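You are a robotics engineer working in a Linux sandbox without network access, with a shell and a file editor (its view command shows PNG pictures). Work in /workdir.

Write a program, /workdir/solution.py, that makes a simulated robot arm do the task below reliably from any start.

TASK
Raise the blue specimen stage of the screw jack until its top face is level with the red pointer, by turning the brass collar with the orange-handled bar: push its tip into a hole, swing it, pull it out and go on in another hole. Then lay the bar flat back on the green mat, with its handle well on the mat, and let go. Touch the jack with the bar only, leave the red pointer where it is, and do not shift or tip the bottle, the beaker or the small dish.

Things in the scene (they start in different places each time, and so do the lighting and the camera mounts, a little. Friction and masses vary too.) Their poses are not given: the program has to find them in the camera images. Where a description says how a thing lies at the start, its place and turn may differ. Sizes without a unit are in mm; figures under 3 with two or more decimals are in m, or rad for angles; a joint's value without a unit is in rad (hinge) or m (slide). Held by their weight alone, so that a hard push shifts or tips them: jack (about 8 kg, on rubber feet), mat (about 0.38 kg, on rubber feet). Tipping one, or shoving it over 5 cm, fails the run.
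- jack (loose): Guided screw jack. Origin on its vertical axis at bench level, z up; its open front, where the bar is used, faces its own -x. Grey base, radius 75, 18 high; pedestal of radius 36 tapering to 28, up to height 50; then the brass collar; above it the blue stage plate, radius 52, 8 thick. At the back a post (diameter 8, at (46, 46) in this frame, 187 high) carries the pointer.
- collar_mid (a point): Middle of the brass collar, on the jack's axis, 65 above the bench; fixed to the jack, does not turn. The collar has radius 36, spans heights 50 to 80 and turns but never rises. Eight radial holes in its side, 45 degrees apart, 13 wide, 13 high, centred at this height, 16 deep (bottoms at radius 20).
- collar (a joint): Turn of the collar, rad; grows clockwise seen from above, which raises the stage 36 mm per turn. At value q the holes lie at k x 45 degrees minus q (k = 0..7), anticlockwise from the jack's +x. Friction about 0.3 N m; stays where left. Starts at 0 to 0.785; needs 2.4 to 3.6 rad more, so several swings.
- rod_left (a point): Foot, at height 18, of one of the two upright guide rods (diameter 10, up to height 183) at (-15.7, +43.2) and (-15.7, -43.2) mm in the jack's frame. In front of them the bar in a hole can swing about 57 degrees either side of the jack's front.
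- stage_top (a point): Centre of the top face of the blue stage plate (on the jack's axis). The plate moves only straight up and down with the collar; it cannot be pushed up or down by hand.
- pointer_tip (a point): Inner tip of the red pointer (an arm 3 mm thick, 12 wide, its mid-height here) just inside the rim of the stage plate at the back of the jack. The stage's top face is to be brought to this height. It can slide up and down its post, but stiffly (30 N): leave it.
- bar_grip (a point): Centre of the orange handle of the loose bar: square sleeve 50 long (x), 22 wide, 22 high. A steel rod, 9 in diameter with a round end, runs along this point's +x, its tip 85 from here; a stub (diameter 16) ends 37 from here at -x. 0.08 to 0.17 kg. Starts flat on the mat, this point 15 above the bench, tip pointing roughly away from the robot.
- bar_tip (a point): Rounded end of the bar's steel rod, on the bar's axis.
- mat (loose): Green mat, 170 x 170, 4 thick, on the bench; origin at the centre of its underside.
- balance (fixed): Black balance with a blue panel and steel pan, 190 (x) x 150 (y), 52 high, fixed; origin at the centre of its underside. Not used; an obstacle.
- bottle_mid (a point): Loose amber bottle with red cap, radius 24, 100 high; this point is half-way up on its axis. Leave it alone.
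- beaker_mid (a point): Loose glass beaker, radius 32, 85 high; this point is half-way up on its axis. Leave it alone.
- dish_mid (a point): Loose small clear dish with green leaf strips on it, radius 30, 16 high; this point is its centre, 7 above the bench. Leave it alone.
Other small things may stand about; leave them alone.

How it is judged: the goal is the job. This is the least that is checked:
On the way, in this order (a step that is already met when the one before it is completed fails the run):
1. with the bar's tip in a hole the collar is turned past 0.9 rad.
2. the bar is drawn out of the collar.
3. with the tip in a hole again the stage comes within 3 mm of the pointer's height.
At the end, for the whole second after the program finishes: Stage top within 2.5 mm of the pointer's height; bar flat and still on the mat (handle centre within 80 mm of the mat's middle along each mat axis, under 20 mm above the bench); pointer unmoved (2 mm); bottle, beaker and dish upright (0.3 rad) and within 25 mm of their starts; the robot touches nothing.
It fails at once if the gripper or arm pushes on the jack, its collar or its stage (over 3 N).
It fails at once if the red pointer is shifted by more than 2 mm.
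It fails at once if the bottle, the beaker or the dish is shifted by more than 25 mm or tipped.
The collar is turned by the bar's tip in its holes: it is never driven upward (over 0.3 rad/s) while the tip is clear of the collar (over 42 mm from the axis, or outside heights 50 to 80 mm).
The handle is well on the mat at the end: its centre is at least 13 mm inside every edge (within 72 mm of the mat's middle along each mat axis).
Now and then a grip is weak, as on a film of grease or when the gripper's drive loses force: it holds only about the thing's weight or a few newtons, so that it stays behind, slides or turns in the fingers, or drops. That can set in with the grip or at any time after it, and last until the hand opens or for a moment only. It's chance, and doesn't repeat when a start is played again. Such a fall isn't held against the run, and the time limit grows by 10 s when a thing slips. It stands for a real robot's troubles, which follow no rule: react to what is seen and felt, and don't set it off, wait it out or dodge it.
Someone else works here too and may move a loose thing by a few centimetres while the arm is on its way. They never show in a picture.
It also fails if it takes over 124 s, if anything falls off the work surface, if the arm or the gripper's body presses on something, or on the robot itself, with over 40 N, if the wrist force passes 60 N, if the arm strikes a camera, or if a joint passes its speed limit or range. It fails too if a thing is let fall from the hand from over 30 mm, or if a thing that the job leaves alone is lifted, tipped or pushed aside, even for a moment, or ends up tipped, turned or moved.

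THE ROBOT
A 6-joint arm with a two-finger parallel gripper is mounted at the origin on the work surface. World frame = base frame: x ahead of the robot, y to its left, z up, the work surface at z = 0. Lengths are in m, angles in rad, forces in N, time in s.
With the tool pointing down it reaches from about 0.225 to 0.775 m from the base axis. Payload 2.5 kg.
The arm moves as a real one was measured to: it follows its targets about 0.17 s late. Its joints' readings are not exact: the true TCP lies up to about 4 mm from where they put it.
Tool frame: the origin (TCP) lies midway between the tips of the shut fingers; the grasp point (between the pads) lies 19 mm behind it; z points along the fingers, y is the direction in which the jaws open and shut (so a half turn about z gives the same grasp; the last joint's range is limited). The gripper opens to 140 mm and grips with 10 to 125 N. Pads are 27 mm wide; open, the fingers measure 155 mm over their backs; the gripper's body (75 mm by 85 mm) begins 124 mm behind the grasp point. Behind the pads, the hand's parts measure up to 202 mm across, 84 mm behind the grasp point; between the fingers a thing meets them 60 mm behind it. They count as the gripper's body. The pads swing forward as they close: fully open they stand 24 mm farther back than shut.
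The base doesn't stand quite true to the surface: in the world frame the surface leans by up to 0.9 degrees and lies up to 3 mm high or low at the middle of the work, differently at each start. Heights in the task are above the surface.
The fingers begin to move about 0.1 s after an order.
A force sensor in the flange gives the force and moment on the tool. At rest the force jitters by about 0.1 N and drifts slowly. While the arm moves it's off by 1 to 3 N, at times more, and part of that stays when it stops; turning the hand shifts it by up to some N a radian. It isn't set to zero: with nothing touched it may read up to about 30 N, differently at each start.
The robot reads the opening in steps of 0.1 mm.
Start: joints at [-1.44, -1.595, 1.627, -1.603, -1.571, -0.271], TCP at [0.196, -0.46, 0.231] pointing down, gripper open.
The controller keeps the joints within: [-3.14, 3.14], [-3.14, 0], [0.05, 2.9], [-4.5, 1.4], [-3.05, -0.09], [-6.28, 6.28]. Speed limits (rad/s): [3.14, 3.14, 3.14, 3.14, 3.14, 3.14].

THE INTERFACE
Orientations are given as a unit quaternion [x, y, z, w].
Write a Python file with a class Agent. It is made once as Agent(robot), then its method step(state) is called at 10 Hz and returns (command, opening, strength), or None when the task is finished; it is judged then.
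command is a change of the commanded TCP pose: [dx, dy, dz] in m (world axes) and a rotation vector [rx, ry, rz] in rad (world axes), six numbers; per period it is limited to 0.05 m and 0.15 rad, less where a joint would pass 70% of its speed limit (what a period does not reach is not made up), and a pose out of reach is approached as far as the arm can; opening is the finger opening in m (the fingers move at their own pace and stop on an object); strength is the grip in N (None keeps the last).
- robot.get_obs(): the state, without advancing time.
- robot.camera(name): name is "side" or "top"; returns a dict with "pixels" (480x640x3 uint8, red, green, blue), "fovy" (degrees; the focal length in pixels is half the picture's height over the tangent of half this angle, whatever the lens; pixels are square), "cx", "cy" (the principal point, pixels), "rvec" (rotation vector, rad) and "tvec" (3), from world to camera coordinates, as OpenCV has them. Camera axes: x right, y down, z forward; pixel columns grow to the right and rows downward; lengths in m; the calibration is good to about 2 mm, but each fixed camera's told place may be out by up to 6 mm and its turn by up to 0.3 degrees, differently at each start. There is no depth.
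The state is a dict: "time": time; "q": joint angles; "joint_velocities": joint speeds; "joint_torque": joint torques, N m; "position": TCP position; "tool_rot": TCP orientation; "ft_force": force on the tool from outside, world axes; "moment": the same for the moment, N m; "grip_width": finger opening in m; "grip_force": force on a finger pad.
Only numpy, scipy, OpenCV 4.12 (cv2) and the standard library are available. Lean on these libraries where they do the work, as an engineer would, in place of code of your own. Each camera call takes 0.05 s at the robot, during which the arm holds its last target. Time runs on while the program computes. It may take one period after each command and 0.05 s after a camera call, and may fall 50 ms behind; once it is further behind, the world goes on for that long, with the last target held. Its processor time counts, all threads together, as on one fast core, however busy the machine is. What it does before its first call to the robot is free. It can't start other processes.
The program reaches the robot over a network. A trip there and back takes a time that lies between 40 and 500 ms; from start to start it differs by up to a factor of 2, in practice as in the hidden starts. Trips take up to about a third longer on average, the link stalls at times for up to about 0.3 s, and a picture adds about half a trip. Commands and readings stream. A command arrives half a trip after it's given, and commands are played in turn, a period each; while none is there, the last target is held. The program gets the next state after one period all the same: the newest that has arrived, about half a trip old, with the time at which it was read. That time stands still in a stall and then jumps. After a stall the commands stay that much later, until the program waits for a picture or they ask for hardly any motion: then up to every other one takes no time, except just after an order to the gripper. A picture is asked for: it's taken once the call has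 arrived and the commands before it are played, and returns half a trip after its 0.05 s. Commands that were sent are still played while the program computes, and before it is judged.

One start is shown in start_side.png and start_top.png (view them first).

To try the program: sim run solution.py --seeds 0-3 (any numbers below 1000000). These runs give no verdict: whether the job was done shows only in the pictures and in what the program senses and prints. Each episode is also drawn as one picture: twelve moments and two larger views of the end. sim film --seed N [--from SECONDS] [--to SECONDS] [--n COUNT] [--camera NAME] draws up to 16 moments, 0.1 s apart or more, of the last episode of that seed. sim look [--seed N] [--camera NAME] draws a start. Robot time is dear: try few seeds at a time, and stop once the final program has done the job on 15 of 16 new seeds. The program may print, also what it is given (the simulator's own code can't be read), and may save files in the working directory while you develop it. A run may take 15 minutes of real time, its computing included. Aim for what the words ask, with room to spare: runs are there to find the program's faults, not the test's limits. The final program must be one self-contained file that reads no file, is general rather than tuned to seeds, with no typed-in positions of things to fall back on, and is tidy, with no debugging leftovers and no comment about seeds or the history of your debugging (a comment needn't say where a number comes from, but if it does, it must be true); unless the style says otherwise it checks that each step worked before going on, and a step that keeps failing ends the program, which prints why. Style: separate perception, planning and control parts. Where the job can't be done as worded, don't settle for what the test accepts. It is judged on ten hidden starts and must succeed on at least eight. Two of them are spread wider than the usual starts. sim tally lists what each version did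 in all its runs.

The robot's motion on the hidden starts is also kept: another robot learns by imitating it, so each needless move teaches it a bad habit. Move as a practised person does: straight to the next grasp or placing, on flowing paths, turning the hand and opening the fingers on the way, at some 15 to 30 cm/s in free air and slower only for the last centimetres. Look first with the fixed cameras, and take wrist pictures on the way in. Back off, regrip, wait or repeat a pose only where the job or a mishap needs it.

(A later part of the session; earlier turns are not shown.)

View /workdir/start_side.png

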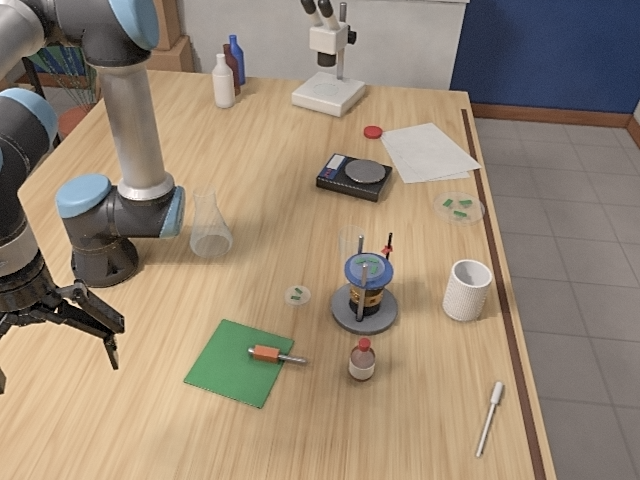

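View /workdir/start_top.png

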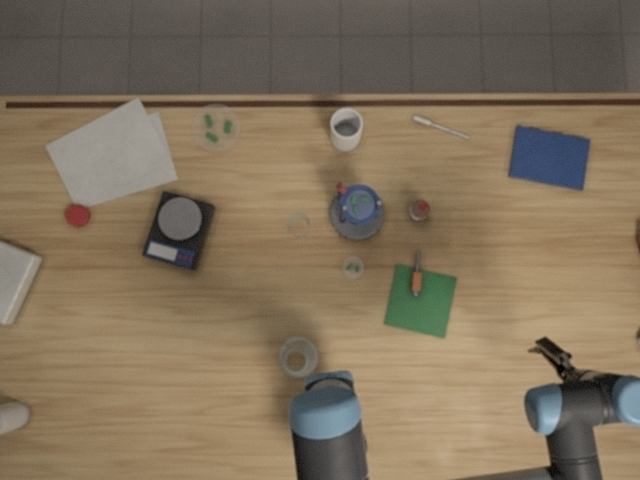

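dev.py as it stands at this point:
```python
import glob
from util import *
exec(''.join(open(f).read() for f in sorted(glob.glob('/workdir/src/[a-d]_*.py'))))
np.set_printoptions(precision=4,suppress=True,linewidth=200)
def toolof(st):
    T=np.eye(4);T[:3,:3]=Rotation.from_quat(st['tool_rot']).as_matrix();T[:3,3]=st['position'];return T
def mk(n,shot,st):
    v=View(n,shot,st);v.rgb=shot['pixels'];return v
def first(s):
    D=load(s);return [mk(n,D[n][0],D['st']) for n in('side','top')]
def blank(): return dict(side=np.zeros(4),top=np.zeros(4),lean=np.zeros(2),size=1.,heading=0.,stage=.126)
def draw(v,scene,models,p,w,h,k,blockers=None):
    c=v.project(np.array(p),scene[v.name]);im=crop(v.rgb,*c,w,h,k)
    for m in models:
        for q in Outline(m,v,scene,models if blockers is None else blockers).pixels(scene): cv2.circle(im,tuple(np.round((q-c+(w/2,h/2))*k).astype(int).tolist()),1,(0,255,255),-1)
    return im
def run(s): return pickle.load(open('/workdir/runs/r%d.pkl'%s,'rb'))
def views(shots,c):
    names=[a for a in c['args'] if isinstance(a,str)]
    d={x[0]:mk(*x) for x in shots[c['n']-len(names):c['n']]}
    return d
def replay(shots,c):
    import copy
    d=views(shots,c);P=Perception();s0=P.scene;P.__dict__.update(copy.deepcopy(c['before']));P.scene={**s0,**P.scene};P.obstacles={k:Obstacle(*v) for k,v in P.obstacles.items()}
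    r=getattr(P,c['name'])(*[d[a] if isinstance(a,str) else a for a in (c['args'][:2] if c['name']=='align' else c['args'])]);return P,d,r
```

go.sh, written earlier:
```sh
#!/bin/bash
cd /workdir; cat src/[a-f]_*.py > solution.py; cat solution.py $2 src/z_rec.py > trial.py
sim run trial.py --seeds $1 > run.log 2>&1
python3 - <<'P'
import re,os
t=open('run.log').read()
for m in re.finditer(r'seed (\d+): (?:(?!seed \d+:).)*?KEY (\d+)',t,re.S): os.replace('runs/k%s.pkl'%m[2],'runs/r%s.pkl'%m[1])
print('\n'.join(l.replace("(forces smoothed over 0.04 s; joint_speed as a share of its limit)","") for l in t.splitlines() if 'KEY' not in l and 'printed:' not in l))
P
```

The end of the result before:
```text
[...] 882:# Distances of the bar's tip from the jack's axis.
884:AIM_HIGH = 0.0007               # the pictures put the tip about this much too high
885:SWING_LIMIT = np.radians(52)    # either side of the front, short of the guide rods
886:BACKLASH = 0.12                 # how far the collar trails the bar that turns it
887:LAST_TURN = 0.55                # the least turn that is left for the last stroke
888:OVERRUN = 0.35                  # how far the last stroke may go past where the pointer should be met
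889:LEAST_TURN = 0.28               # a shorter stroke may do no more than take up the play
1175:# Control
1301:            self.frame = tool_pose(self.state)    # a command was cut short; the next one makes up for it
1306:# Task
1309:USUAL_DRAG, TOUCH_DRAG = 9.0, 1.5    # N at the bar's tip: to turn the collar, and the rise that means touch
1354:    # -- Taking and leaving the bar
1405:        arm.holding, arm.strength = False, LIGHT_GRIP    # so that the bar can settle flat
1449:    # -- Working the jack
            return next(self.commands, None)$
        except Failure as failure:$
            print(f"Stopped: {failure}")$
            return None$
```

```bash
cd /workdir && md5sum solution.py; sim run solution.py --seeds 1000-1003 2>&1 | sed 's/(forces smoothed.*limit)//' | tee final.log
```

```text
f3b75bfdc95ea0440a36b8d884385f5c  solution.py
seed 1000: ran (45.54 s, 1.88 s of it while the program computed)
  peaks : {'wrist_N': 14.55, 'joint_speed': 0.53}
  printed:
    10.5 s: the grip has gone weak
    Done: the stage was felt to touch the pointer and is seen 1.5 mm below its middle; the handle lies 11 mm from the mat's middle
seed 1001: ran (42.96 s, 1.82 s of it while the program computed)
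  peaks : {'wrist_N': 14.43, 'joint_speed': 0.52}
  printed:
    Done: the stage was felt to touch the pointer and is seen 0.9 mm below its middle; the handle lies 12 mm from the mat's middle
seed 1002: ran (41.53 s, 1.59 s of it while the program computed)
  peaks : {'wrist_N': 13.9, 'joint_speed': 0.49}
  printed:
    Done: the stage was felt to touch the pointer and is seen 0.3 mm below its middle; the handle lies 18 mm from the mat's middle
seed 1003: ran (43.11 s, 3.68 s of it while the program computed)
  peaks : {'wrist_N': 14.01, 'joint_speed': 0.53}
  printed:
    Done: the stage was felt to touch the pointer and is seen 0.3 mm below its middle; the handle lies 15 mm from the mat's middle
seed 1000 drawn, picture: /workdir/pics/film_87_1000.png
seed 1001 drawn, picture: /workdir/pics/film_87_1001.png
seed 1002 drawn, picture: /workdir/pics/film_87_1002.png
seed 1003 drawn, picture: /workdir/pics/film_87_1003.png
4 run
```

View /workdir/pics/film_87_1000.png

```bash
cd /workdir && sim run solution.py --seeds 1004-1007 2>&1 | sed 's/(forces smoothed.*limit)//' | tee -a final.log
```

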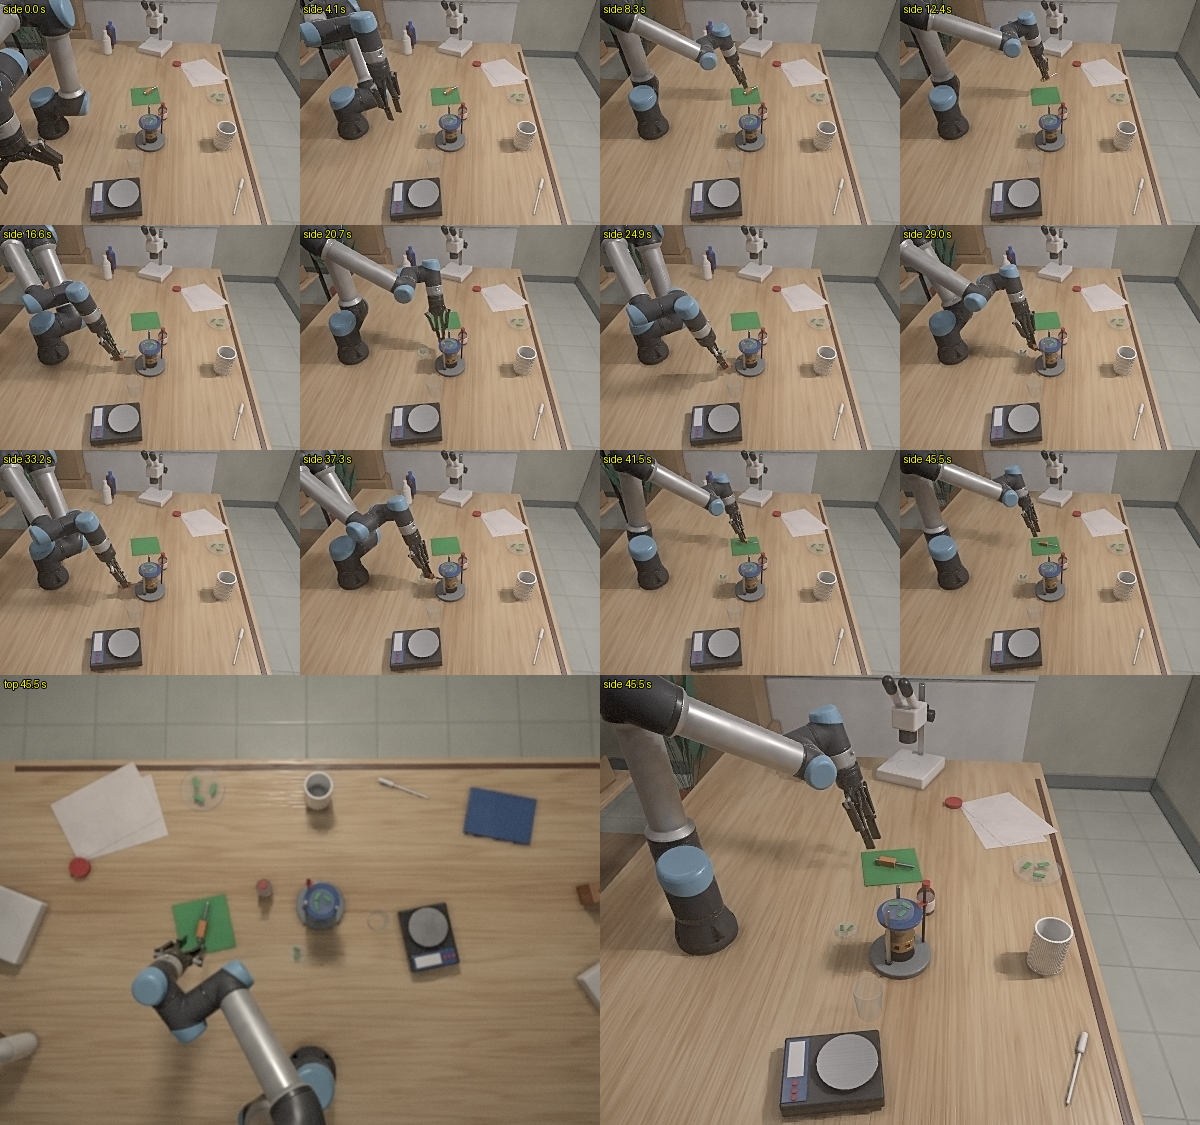

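```text
seed 1004: ran (40.88 s, 1.71 s of it while the program computed)
  peaks : {'wrist_N': 14.06, 'joint_speed': 0.52}
  printed:
    Done: the stage was felt to touch the pointer and is seen 0.9 mm below its middle; the handle lies 16 mm from the mat's middle
seed 1005: ran (48.63 s, 2.13 s of it while the program computed)
  peaks : {'wrist_N': 15.13, 'joint_speed': 0.52}
  printed:
    Done: the stage was felt to touch the pointer and is seen 2.1 mm below its middle; the handle lies 13 mm from the mat's middle
seed 1006: ran (46.78 s, 2.17 s of it while the program computed)
  peaks : {'wrist_N': 13.98, 'joint_speed': 0.52}
  printed:
    8.8 s: the grip has gone weak
    Done: the stage was felt to touch the pointer and is seen 1.3 mm below its middle; the handle lies 9 mm from the mat's middle
seed 1007: ran (41.24 s, 1.44 s of it while the program computed)
  peaks : {'wrist_N': 14.69, 'joint_speed': 0.49}
  printed:
    Done: the stage was felt to touch the pointer and is seen -0.2 mm below its middle; the handle lies 17 mm from the mat's middle
seed 1004 drawn, picture: /workdir/pics/film_91_1004.png
seed 1005 drawn, picture: /workdir/pics/film_91_1005.png
seed 1006 drawn, picture: /workdir/pics/film_91_1006.png
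seed 1007 drawn, picture: /workdir/pics/film_91_1007.png
4 run
```

```bash
cd /workdir && ./go.sh 1005; md5sum solution.py; python3 - <<'P'
from dev import *
np.set_printoptions(precision=1)
log,shots,calls=run(1005)
i=max(i for i,l in enumerate(log) if 'swing' in l['tag'])
print([round(float(l['drag']),1) for l in log[i-30:i+12]])
ims=[]
for c in calls:
    if c['name'] in('survey','align','glance'):
        sc=c['after'];d=views(shots,c)
        print(c['name'],'stage %.1f ptr %.1f'%(sc['stage']*1e3,sc['pointer']*1e3),np.array(c['before']['pointer_readings'])*1e3)
        p=(raised(jack_frame(sc),sc['pointer'])@[.02,.02,-.01,1])[:3]
        ims.append(np.vstack([draw(d['side'],sc,m,p,70,60,6) for m in([],[STAGE,POINTER_ARM,POINTER_SLIDE])]))
save('z.png',np.hstack([ims[0],ims[1],ims[-1]]))
P
```

View /workdir/z.png

```text
seed 1005: ran (44.51 s, 1.0 s of it while the program computed)
  peaks : {'wrist_N': 14.7, 'joint_speed': 0.52}
    locate True True bench 0.0053 [0.509  0.4159 0.015 ] [0.0011 0.0177 0.    ] -0.16
    align True [ 0.0008 -0.0002  0.3934] [0.5821 0.1383 0.0634] rem 2.79 ['bottle', 'beaker']
    glance 0.2 [0.0004 0.0013 0.3997] rem 1.83 exp 1.86 hole 0.015
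    glance 0.4 [0.0012 0.0008 0.3961] rem 0.57 exp 0.55 hole 0.058
    glance 0.3 [-0.001   0.0004  0.3897] rem -0.05 exp -0.07 hole 0.010
    inspect_mat True [0.457  0.4045 0.015 ] [-0.2475  0.      0.    ] [-0.0155  0.0013]
    Done: the stage was felt to touch the pointer and is seen 0.7 mm below its middle; the handle lies 16 mm from the mat's middle
seed 1005 drawn, picture: /workdir/pics/film_92_1005.png
1 run
f3b75bfdc95ea0440a36b8d884385f5c  solution.py
[1.2, 5.8, 5.8, 9.3, 9.3, 9.0, 9.1, 9.3, 9.1, 9.2, 9.0, 9.1, 9.1, 9.0, 9.1, 9.0, 9.1, 9.0, 9.0, 9.1, 9.1, 9.1, 9.1, 9.0, 9.0, 9.1, 9.0, 9.0, 9.4, 10.0, 10.5, 11.2, 11.5, 12.2, 12.7, 13.2, 13.6, 13.7, 12.1, 10.2, 8.9, 7.3]
survey stage 131.2 ptr 148.2 []
align stage 131.5 ptr 148.5 [148.2]
glance stage 137.0 ptr 148.5 [148.2 148.8]
glance stage 144.2 ptr 148.5 [148.2 148.8]
glance stage 147.8 ptr 148.5 [148.2 148.8]
```

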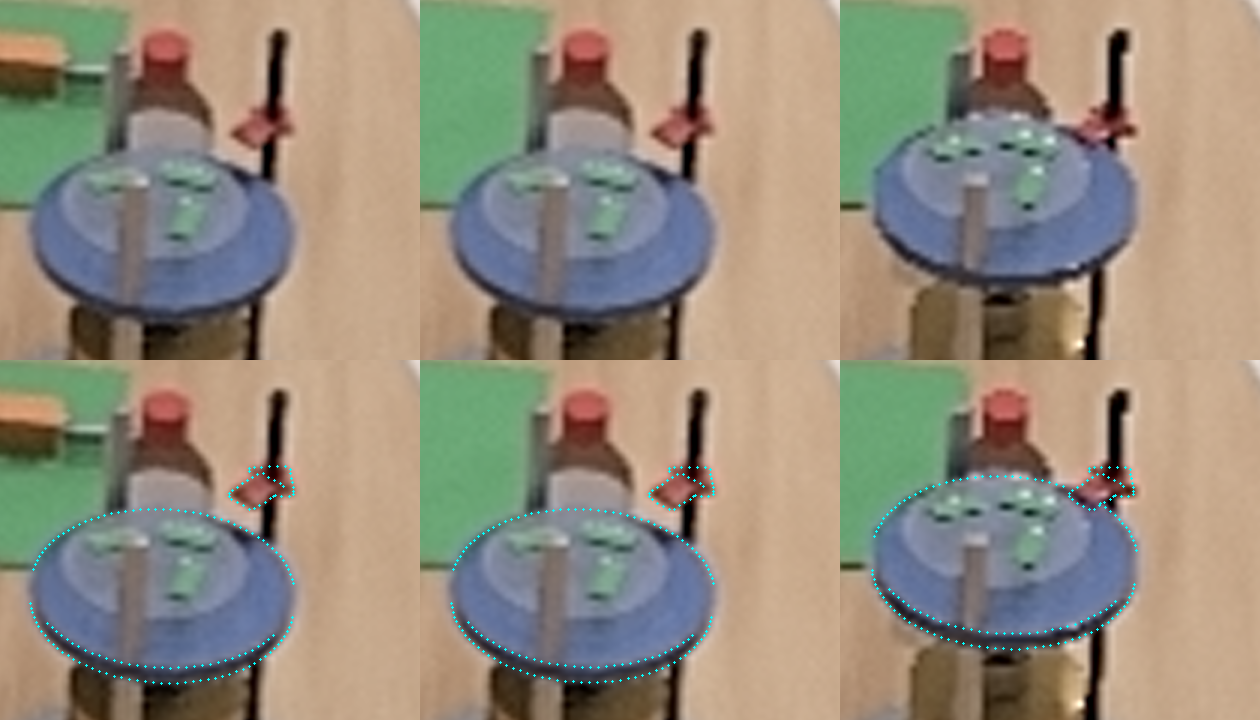

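```bash
cd /workdir && python3 - <<'P'
from dev import *
import dev,copy
np.set_printoptions(precision=1)
for s in (12,13,14,18,22,23,24,25,26,27,28,29,30,202,212,216,217,1005):
    log,shots,calls=run(s)
    gl=[c for c in calls if c['name']=='glance']
    if not gl: continue
    truth=gl[-1]['after']['stage']+.001
    out=[]
    for c in calls:
        if c['name'] in('survey','align','glance') :
            P,d,r=replay(shots,c)
            if c['name']=='glance':
                n=len(P.pointer_readings);P.read_pointer(d['side'],(FINGERS,HELD_BAR))
                if len(P.pointer_readings)==n: out.append('g--');continue
            out.append('%s%+.1f'%(c['name'][0],(P.pointer_readings[-1]-truth)*1e3))
    print(s,*out)
P
```

```text
12 s-0.3 a+0.1 g+0.1 a+0.7 g+0.1 g+0.7
13 s-0.3 a-0.1 a-1.0 g-1.5 g-0.7
14 s-0.6 a-0.2 a-0.2 g-0.8 g-0.6
18 s+0.0 a+0.0 g-0.6 g-0.2
22 s+0.0 a+0.4 g+0.5 g+0.5 g-0.9 g-0.7
23 s-1.0 a+0.4 g+0.2 g+0.0 g+0.0
24 s-0.2 a-0.4 g-0.3 g-0.5 g-0.1
25 s-0.9 a-0.1 g+0.0 g-1.0 g-0.8
26 s-0.6 a+0.2 g+0.3 a-0.5 g-0.3 g+0.3
27 s+0.2 a+0.8 g-0.1 a-0.1 g+0.5
28 s-0.1 a+0.1 a+0.2 g+0.3 g-0.3 g+0.3
29 s-0.8 a-0.2 g-0.3 g-1.7 g-1.3
30 s-0.2 a-0.4 g+0.3 g-0.5 g+0.3
202 s-0.2 a+0.2 g+0.2 g-0.6 g-0.6
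212 s-1.7 a-0.9 g-0.9 g-1.1 g-1.1 g-0.9
216 s-1.2 a-1.0 g-0.7 g-2.3 g-0.9
217 s-0.2 a+0.0 g+0.5 g-0.5 g-0.5
1005 s-0.6 a+0.0 g-0.3 g-0.9 g-0.5
```

View /workdir/pics/film_91_1005.png

```bash
cd /workdir && sim run solution.py --seeds 1008-1011 2>&1 | sed 's/(forces smoothed.*limit)//' | tee -a final.log; python3 - <<'P'
import cv2,numpy as np
a=[cv2.imread('pics/film_%d_1005.png'%k)[675:,600:] for k in (91,92)]
d=np.abs(a[0].astype(int)-a[1]).sum(2)
b=cv2.imread('pics/film_91_1005.png')[675:,600:].astype(int);m=(b[...,0]-b[...,2]>50);m[:130]=0;m[:,:200]=0;m[:,420:]=0;m[330:]=0
ys,xs=np.nonzero(m);cx,cy=int(np.median(xs)),int(np.median(ys))
cv2.imwrite('z.png',np.hstack([cv2.resize(x[cy-40:cy+40,cx-40:cx+50],None,fx=8,fy=8,interpolation=cv2.INTER_CUBIC) for x in a]))
P
```

View /workdir/z.png

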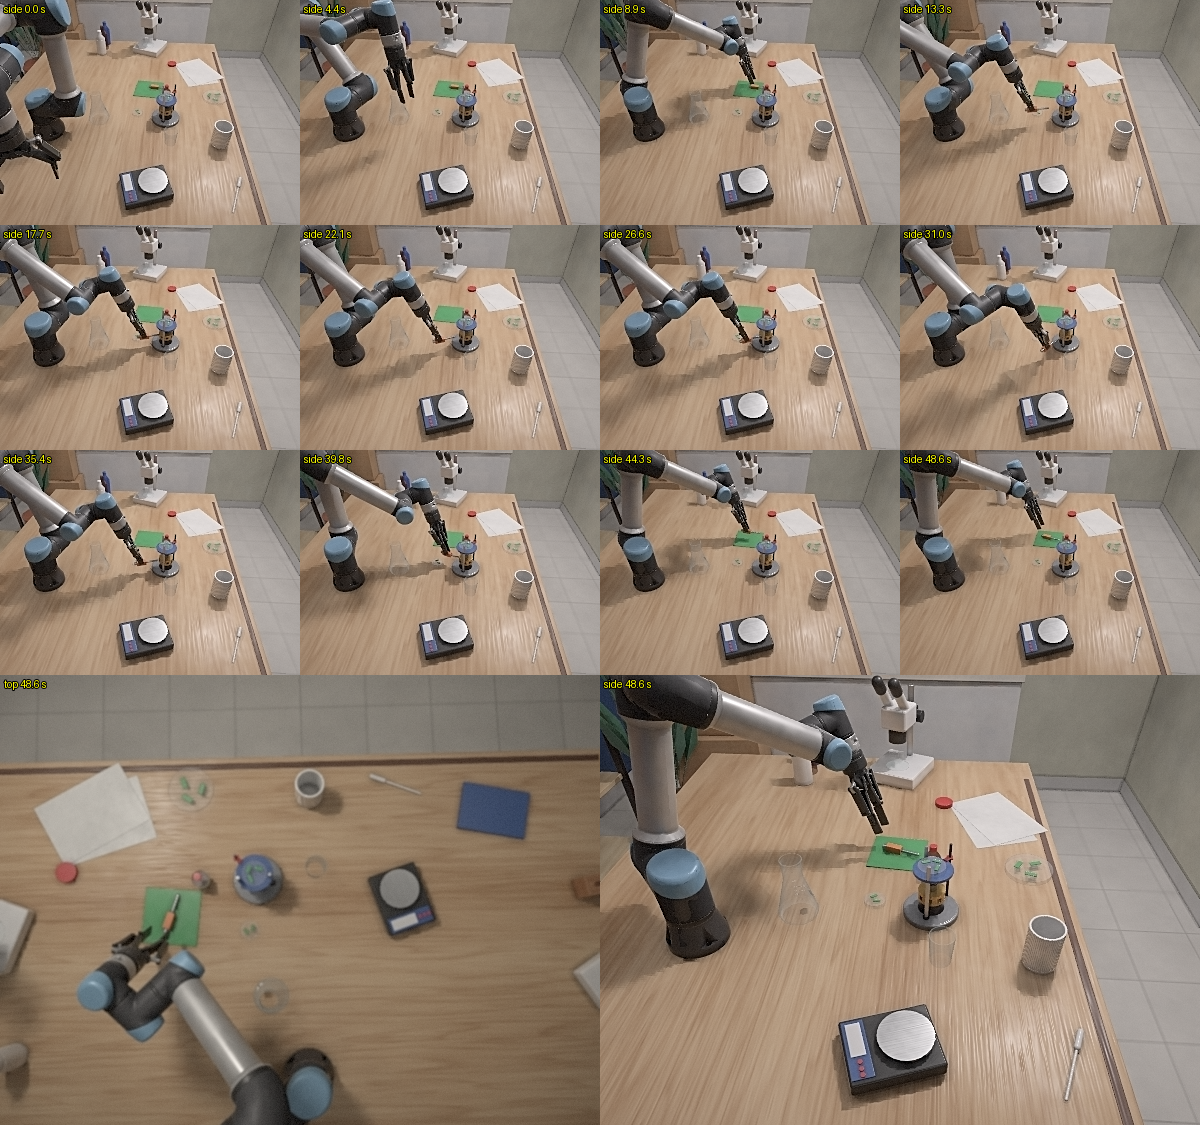

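```text
seed 1008: ran (42.9 s, 0.88 s of it while the program computed)
  peaks : {'wrist_N': 13.84, 'joint_speed': 0.5}
  printed:
    Done: the stage was felt to touch the pointer and is seen 1.3 mm below its middle; the handle lies 12 mm from the mat's middle
seed 1009: ran (41.57 s, 1.65 s of it while the program computed)
  peaks : {'wrist_N': 13.54, 'joint_speed': 0.5}
  printed:
    Done: the stage was felt to touch the pointer and is seen 1.6 mm below its middle; the handle lies 13 mm from the mat's middle
seed 1010: ran (40.82 s, 1.61 s of it while the program computed)
  peaks : {'wrist_N': 14.74, 'joint_speed': 0.52}
  printed:
    Done: the stage was felt to touch the pointer and is seen 1.4 mm below its middle; the handle lies 14 mm from the mat's middle
seed 1011: ran (42.27 s, 1.34 s of it while the program computed)
  peaks : {'wrist_N': 14.36, 'joint_speed': 0.49}
  printed:
    Done: the stage was felt to touch the pointer and is seen 1.1 mm below its middle; the handle lies 24 mm from the mat's middle
seed 1008 drawn, picture: /workdir/pics/film_96_1008.png
seed 1009 drawn, picture: /workdir/pics/film_96_1009.png
seed 1010 drawn, picture: /workdir/pics/film_96_1010.png
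seed 1011 drawn, picture: /workdir/pics/film_96_1011.png
4 run
```

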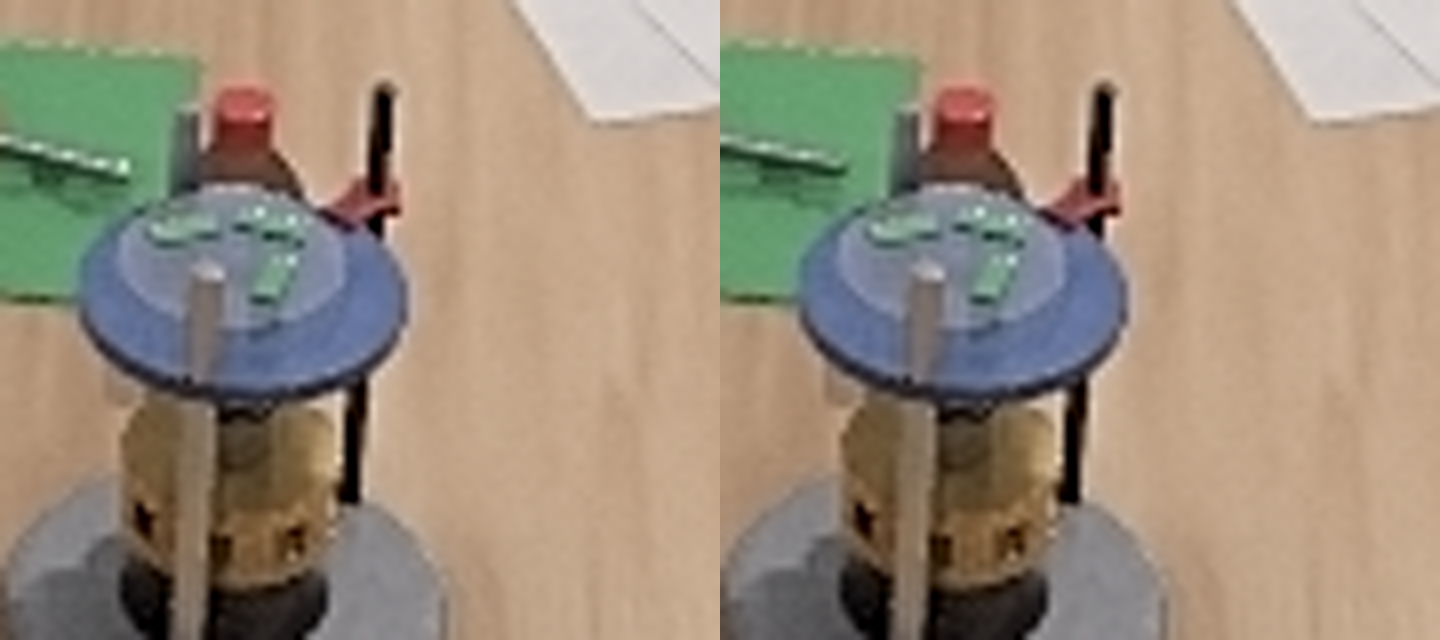

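```bash
cd /workdir && sim run solution.py --seeds 1012-1015 2>&1 | sed 's/(forces smoothed.*limit)//' | tee -a final.log; md5sum solution.py; sim tally | tail -12; python3 - <<'P'
import cv2,numpy as np,re
fs=re.findall(r'picture: (\S+)',open('final.log').read())
ims=[]
for f in fs:
    im=cv2.imread(f);a=im[675:,600:][90:400,130:480];b=im[675:,:600][100:410,90:520]
    x=np.hstack([a,b]);cv2.putText(x,f[-8:-4],(5,20),0,.7,(0,255,255),2);ims.append(x)
for k in (0,1):
    cv2.imwrite('z%s.png'%('' if k==0 else '2'),np.vstack([np.hstack(ims[i:i+2]) for i in range(8*k,8*k+8,2)]))
P
```

View /workdir/z.png

View /workdir/z2.png

```text
seed 1012: ran (40.8 s, 1.6 s of it while the program computed)
  peaks : {'wrist_N': 14.12, 'joint_speed': 0.52}
  printed:
    Done: the stage was felt to touch the pointer and is seen 0.8 mm below its middle; the handle lies 18 mm from the mat's middle
seed 1013: ran (62.76 s, 3.17 s of it while the program computed)
  peaks : {'wrist_N': 8.83, 'joint_speed': 0.37}
  printed:
    10.4 s: the bar needs a better grip
    17.6 s: the bar needs a better grip
    24.7 s: the bar needs a better grip
    31.8 s: the bar needs a better grip
    39.1 s: the bar needs a better grip
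    46.7 s: the bar needs a better grip
    54.0 s: the bar needs a better grip
    61.1 s: the bar needs a better grip
    Stopped: after many tries, the bar needs a better grip
seed 1014: ran (41.85 s, 1.31 s of it while the program computed)
  peaks : {'wrist_N': 14.11, 'joint_speed': 0.49}
  printed:
    Done: the stage was felt to touch the pointer and is seen 1.0 mm below its middle; the handle lies 16 mm from the mat's middle
seed 1015: ran (41.13 s, 1.71 s of it while the program computed)
  peaks : {'wrist_N': 14.51, 'joint_speed': 0.53}
  printed:
    Done: the stage was felt to touch the pointer and is seen 1.8 mm below its middle; the handle lies 12 mm from the mat's middle
seed 1012 drawn, picture: /workdir/pics/film_100_1012.png
seed 1013 drawn, picture: /workdir/pics/film_100_1013.png
seed 1014 drawn, picture: /workdir/pics/film_100_1014.png
seed 1015 drawn, picture: /workdir/pics/film_100_1015.png
4 run
f3b75bfdc95ea0440a36b8d884385f5c  solution.py
version 12, trial.py: 1 runs, on seeds 14; peak wrist force 25 N, highest fall 26 mm, largest shift of a thing to be left alone 0 mm
version 13, trial.py: 7 runs, on seeds 15-21; peak wrist force 38 N, highest fall 2 mm, largest shift of a thing to be left alone 126 mm
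version 14, trial.py: 6 runs, on seeds 18,22-26; peak wrist force 37 N, highest fall 3 mm, largest shift of a thing to be left alone 0 mm
version 15, trial.py: 1 runs, on seeds 12; peak wrist force 46 N, highest fall 0 mm, largest shift of a thing to be left alone 0 mm
version 16, trial.py: 1 runs, on seeds 27; peak wrist force 18 N, highest fall 78 mm, largest shift of a thing to be left alone 0 mm
version 17, trial.py: 1 runs, on seeds 28; peak wrist force 54 N, highest fall 20 mm, largest shift of a thing to be left alone 0 mm
version 18, trial.py: 2 runs, on seeds 29-30; peak wrist force 13 N, highest fall 2 mm, largest shift of a thing to be left alone 0 mm
version 19, trial.py: 4 runs, on seeds 30,202,212,217; peak wrist force 15 N, highest fall 2 mm, largest shift of a thing to be left alone 0 mm
version 20, trial.py: 1 runs, on seeds 212; peak wrist force 12 N, highest fall 0 mm, largest shift of a thing to be left alone 0 mm
version 21, trial.py: 2 runs, on seeds 212,216; peak wrist force 15 N, highest fall 2 mm, largest shift of a thing to be left alone 0 mm
version 22, solution.py as it stands: 16 runs, on seeds 1000-1015; peak wrist force 15 N, highest fall 2 mm, largest shift of a thing to be left alone 0 mm
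version 23, trial.py: 1 runs, on seeds 1005; peak wrist force 15 N, highest fall 1 mm, largest shift of a thing to be left alone 0 mm
```

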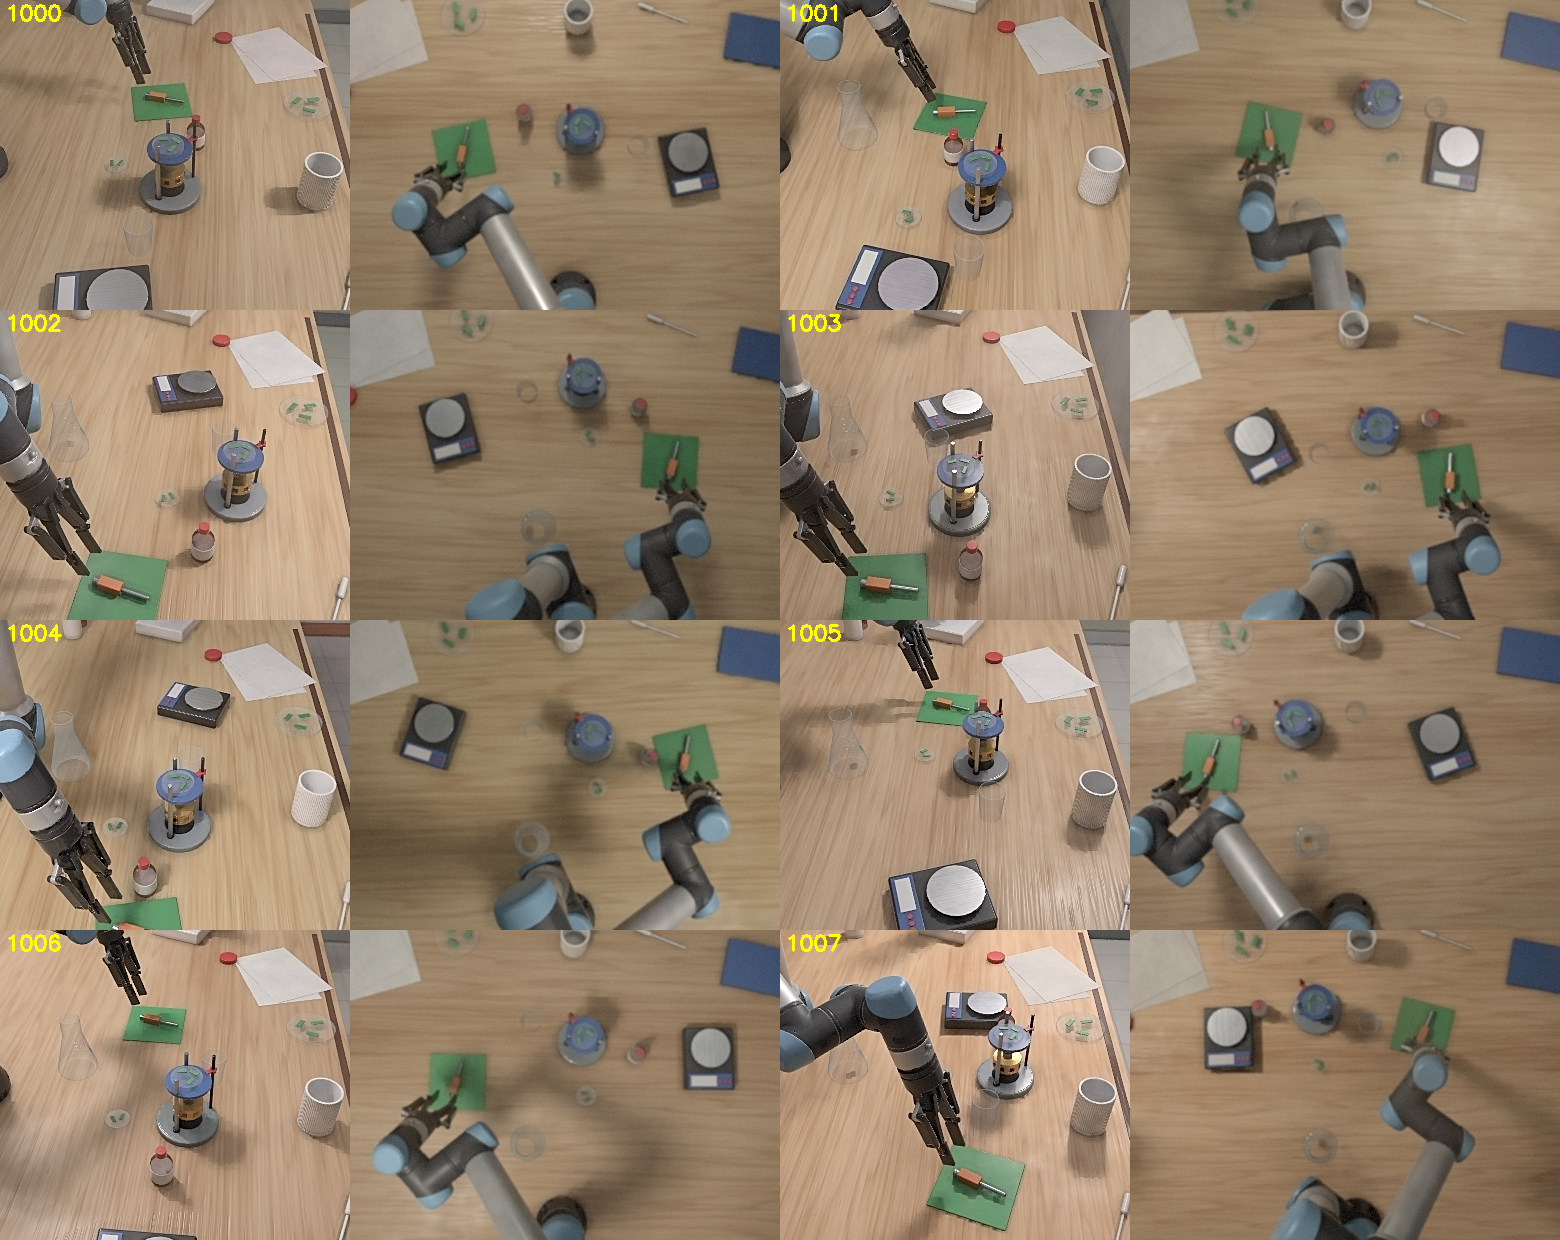

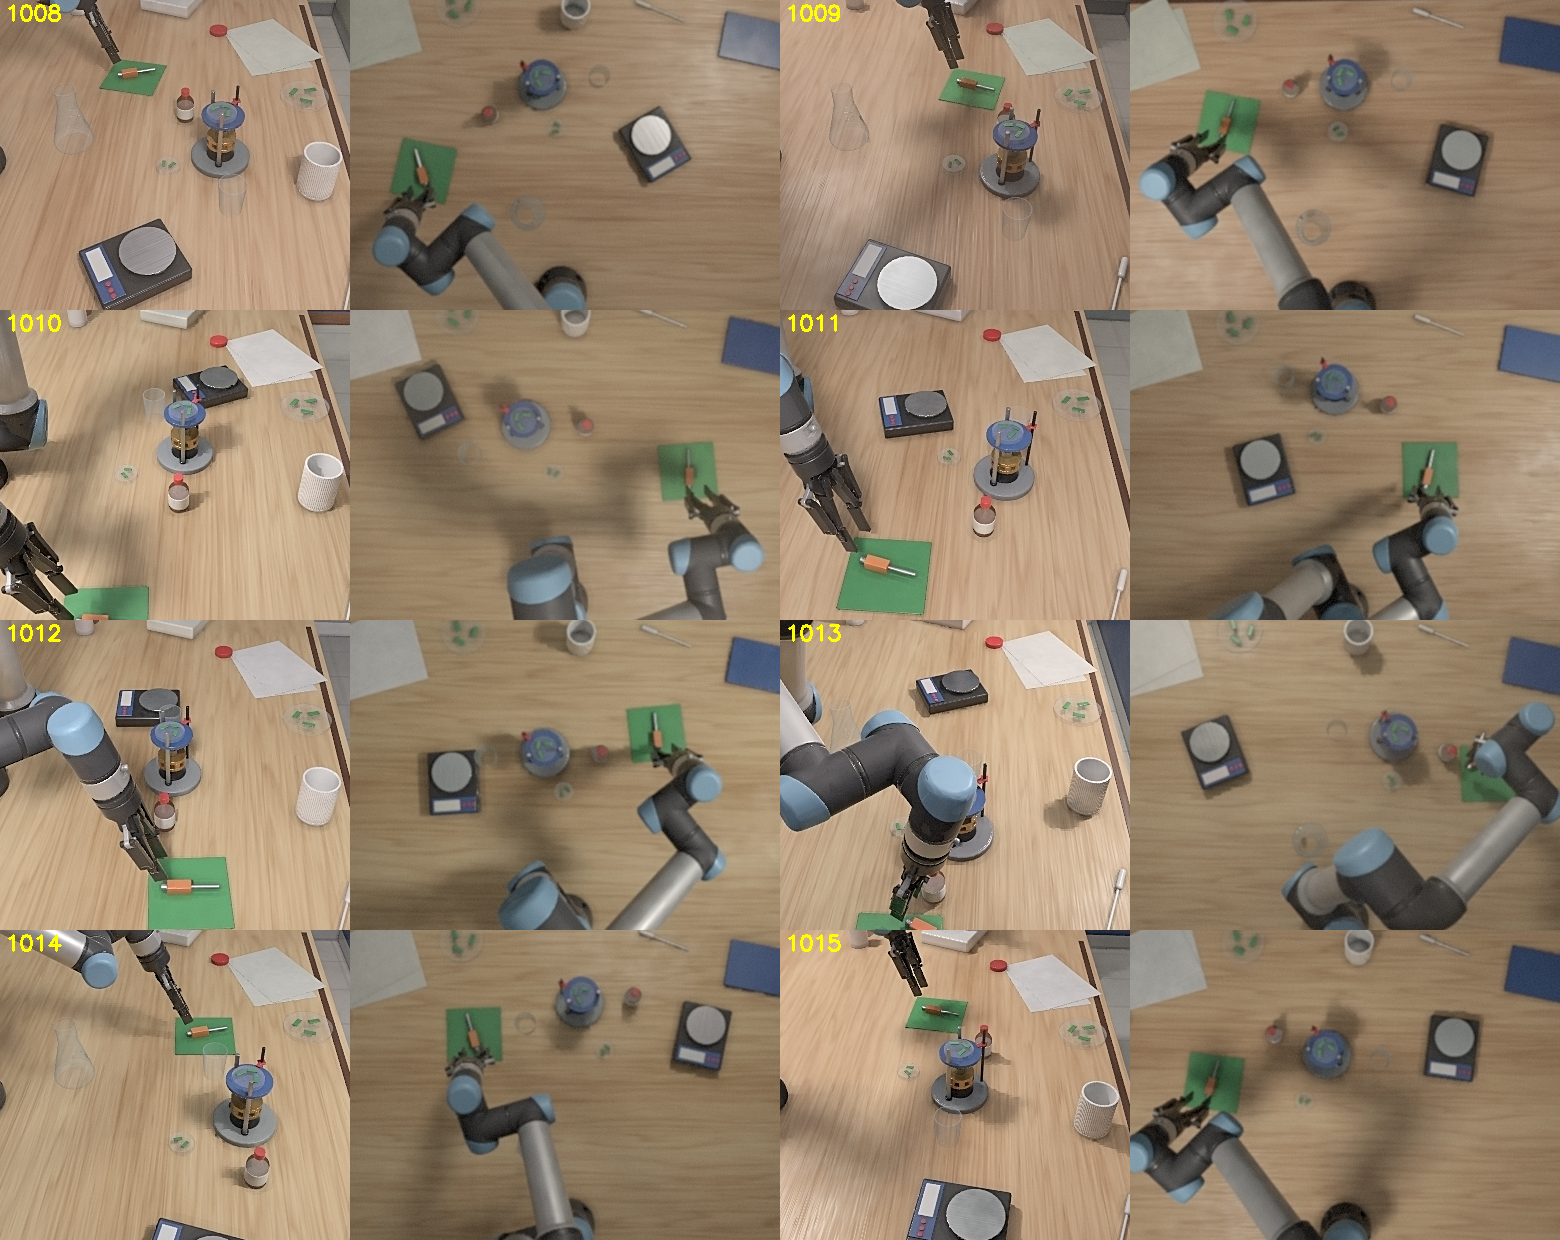

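```bash
cd /workdir && sim film --seed 1013 --from 0 --to 18 --n 12 --camera top; python3 - <<'P'
from dev import *
n=0;bad=[]
for s in [*range(0,31),*range(200,224)]:
    v=dict(zip(('side','top'),first(s))) if s<16 or s>=200 else {x[0]:mk(*x) for x in run(s)[1][:2]}
    P=Perception();P.survey(**v);n+=1
    g,h=plan_grasp(P.scene,P.obstacles)
    if not fit_for_work(g,P.scene): bad.append((s,g))
    if s==30: sc=dict(P.scene)
print(n,bad)
# planner with a bottle placed near the handle
for d in (.07,.08,.09,.1,.11,.12):
    out=[]
    for a in (60,90,120):
        ob={'bottle':Obstacle(sc['bar'][:2]+d*along(sc['bar_angles'][0]+np.radians(a))[:2],.024)}
        try: g,h=plan_grasp(sc,ob);out.append((round(np.degrees(g[2])),bool(fit_for_work(g,sc))))
        except Failure: out.append('no room')
    print(d,out)
P
md5sum solution.py
```

```text
picture: /workdir/pics/part_2_1013.png
55 []
0.07 [(20, True), 'no room', (0, False)]
0.08 [(20, True), 'no room', (0, False)]
0.09 [(20, True), (20, True), (0, False)]
0.1 [(20, True), (20, True), (8, False)]
0.11 [(20, True), (20, True), (8, False)]
0.12 [(20, True), (20, True), (20, True)]
f3b75bfdc95ea0440a36b8d884385f5c  solution.py
```

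View /workdir/pics/part_2_1013.png

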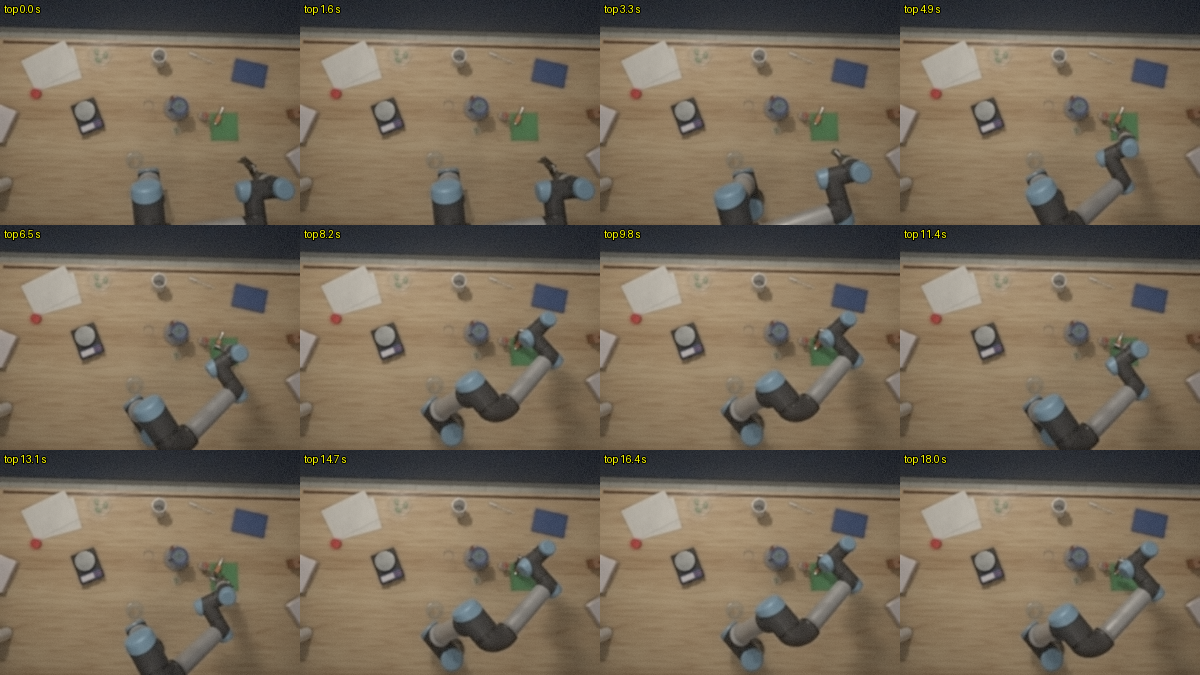

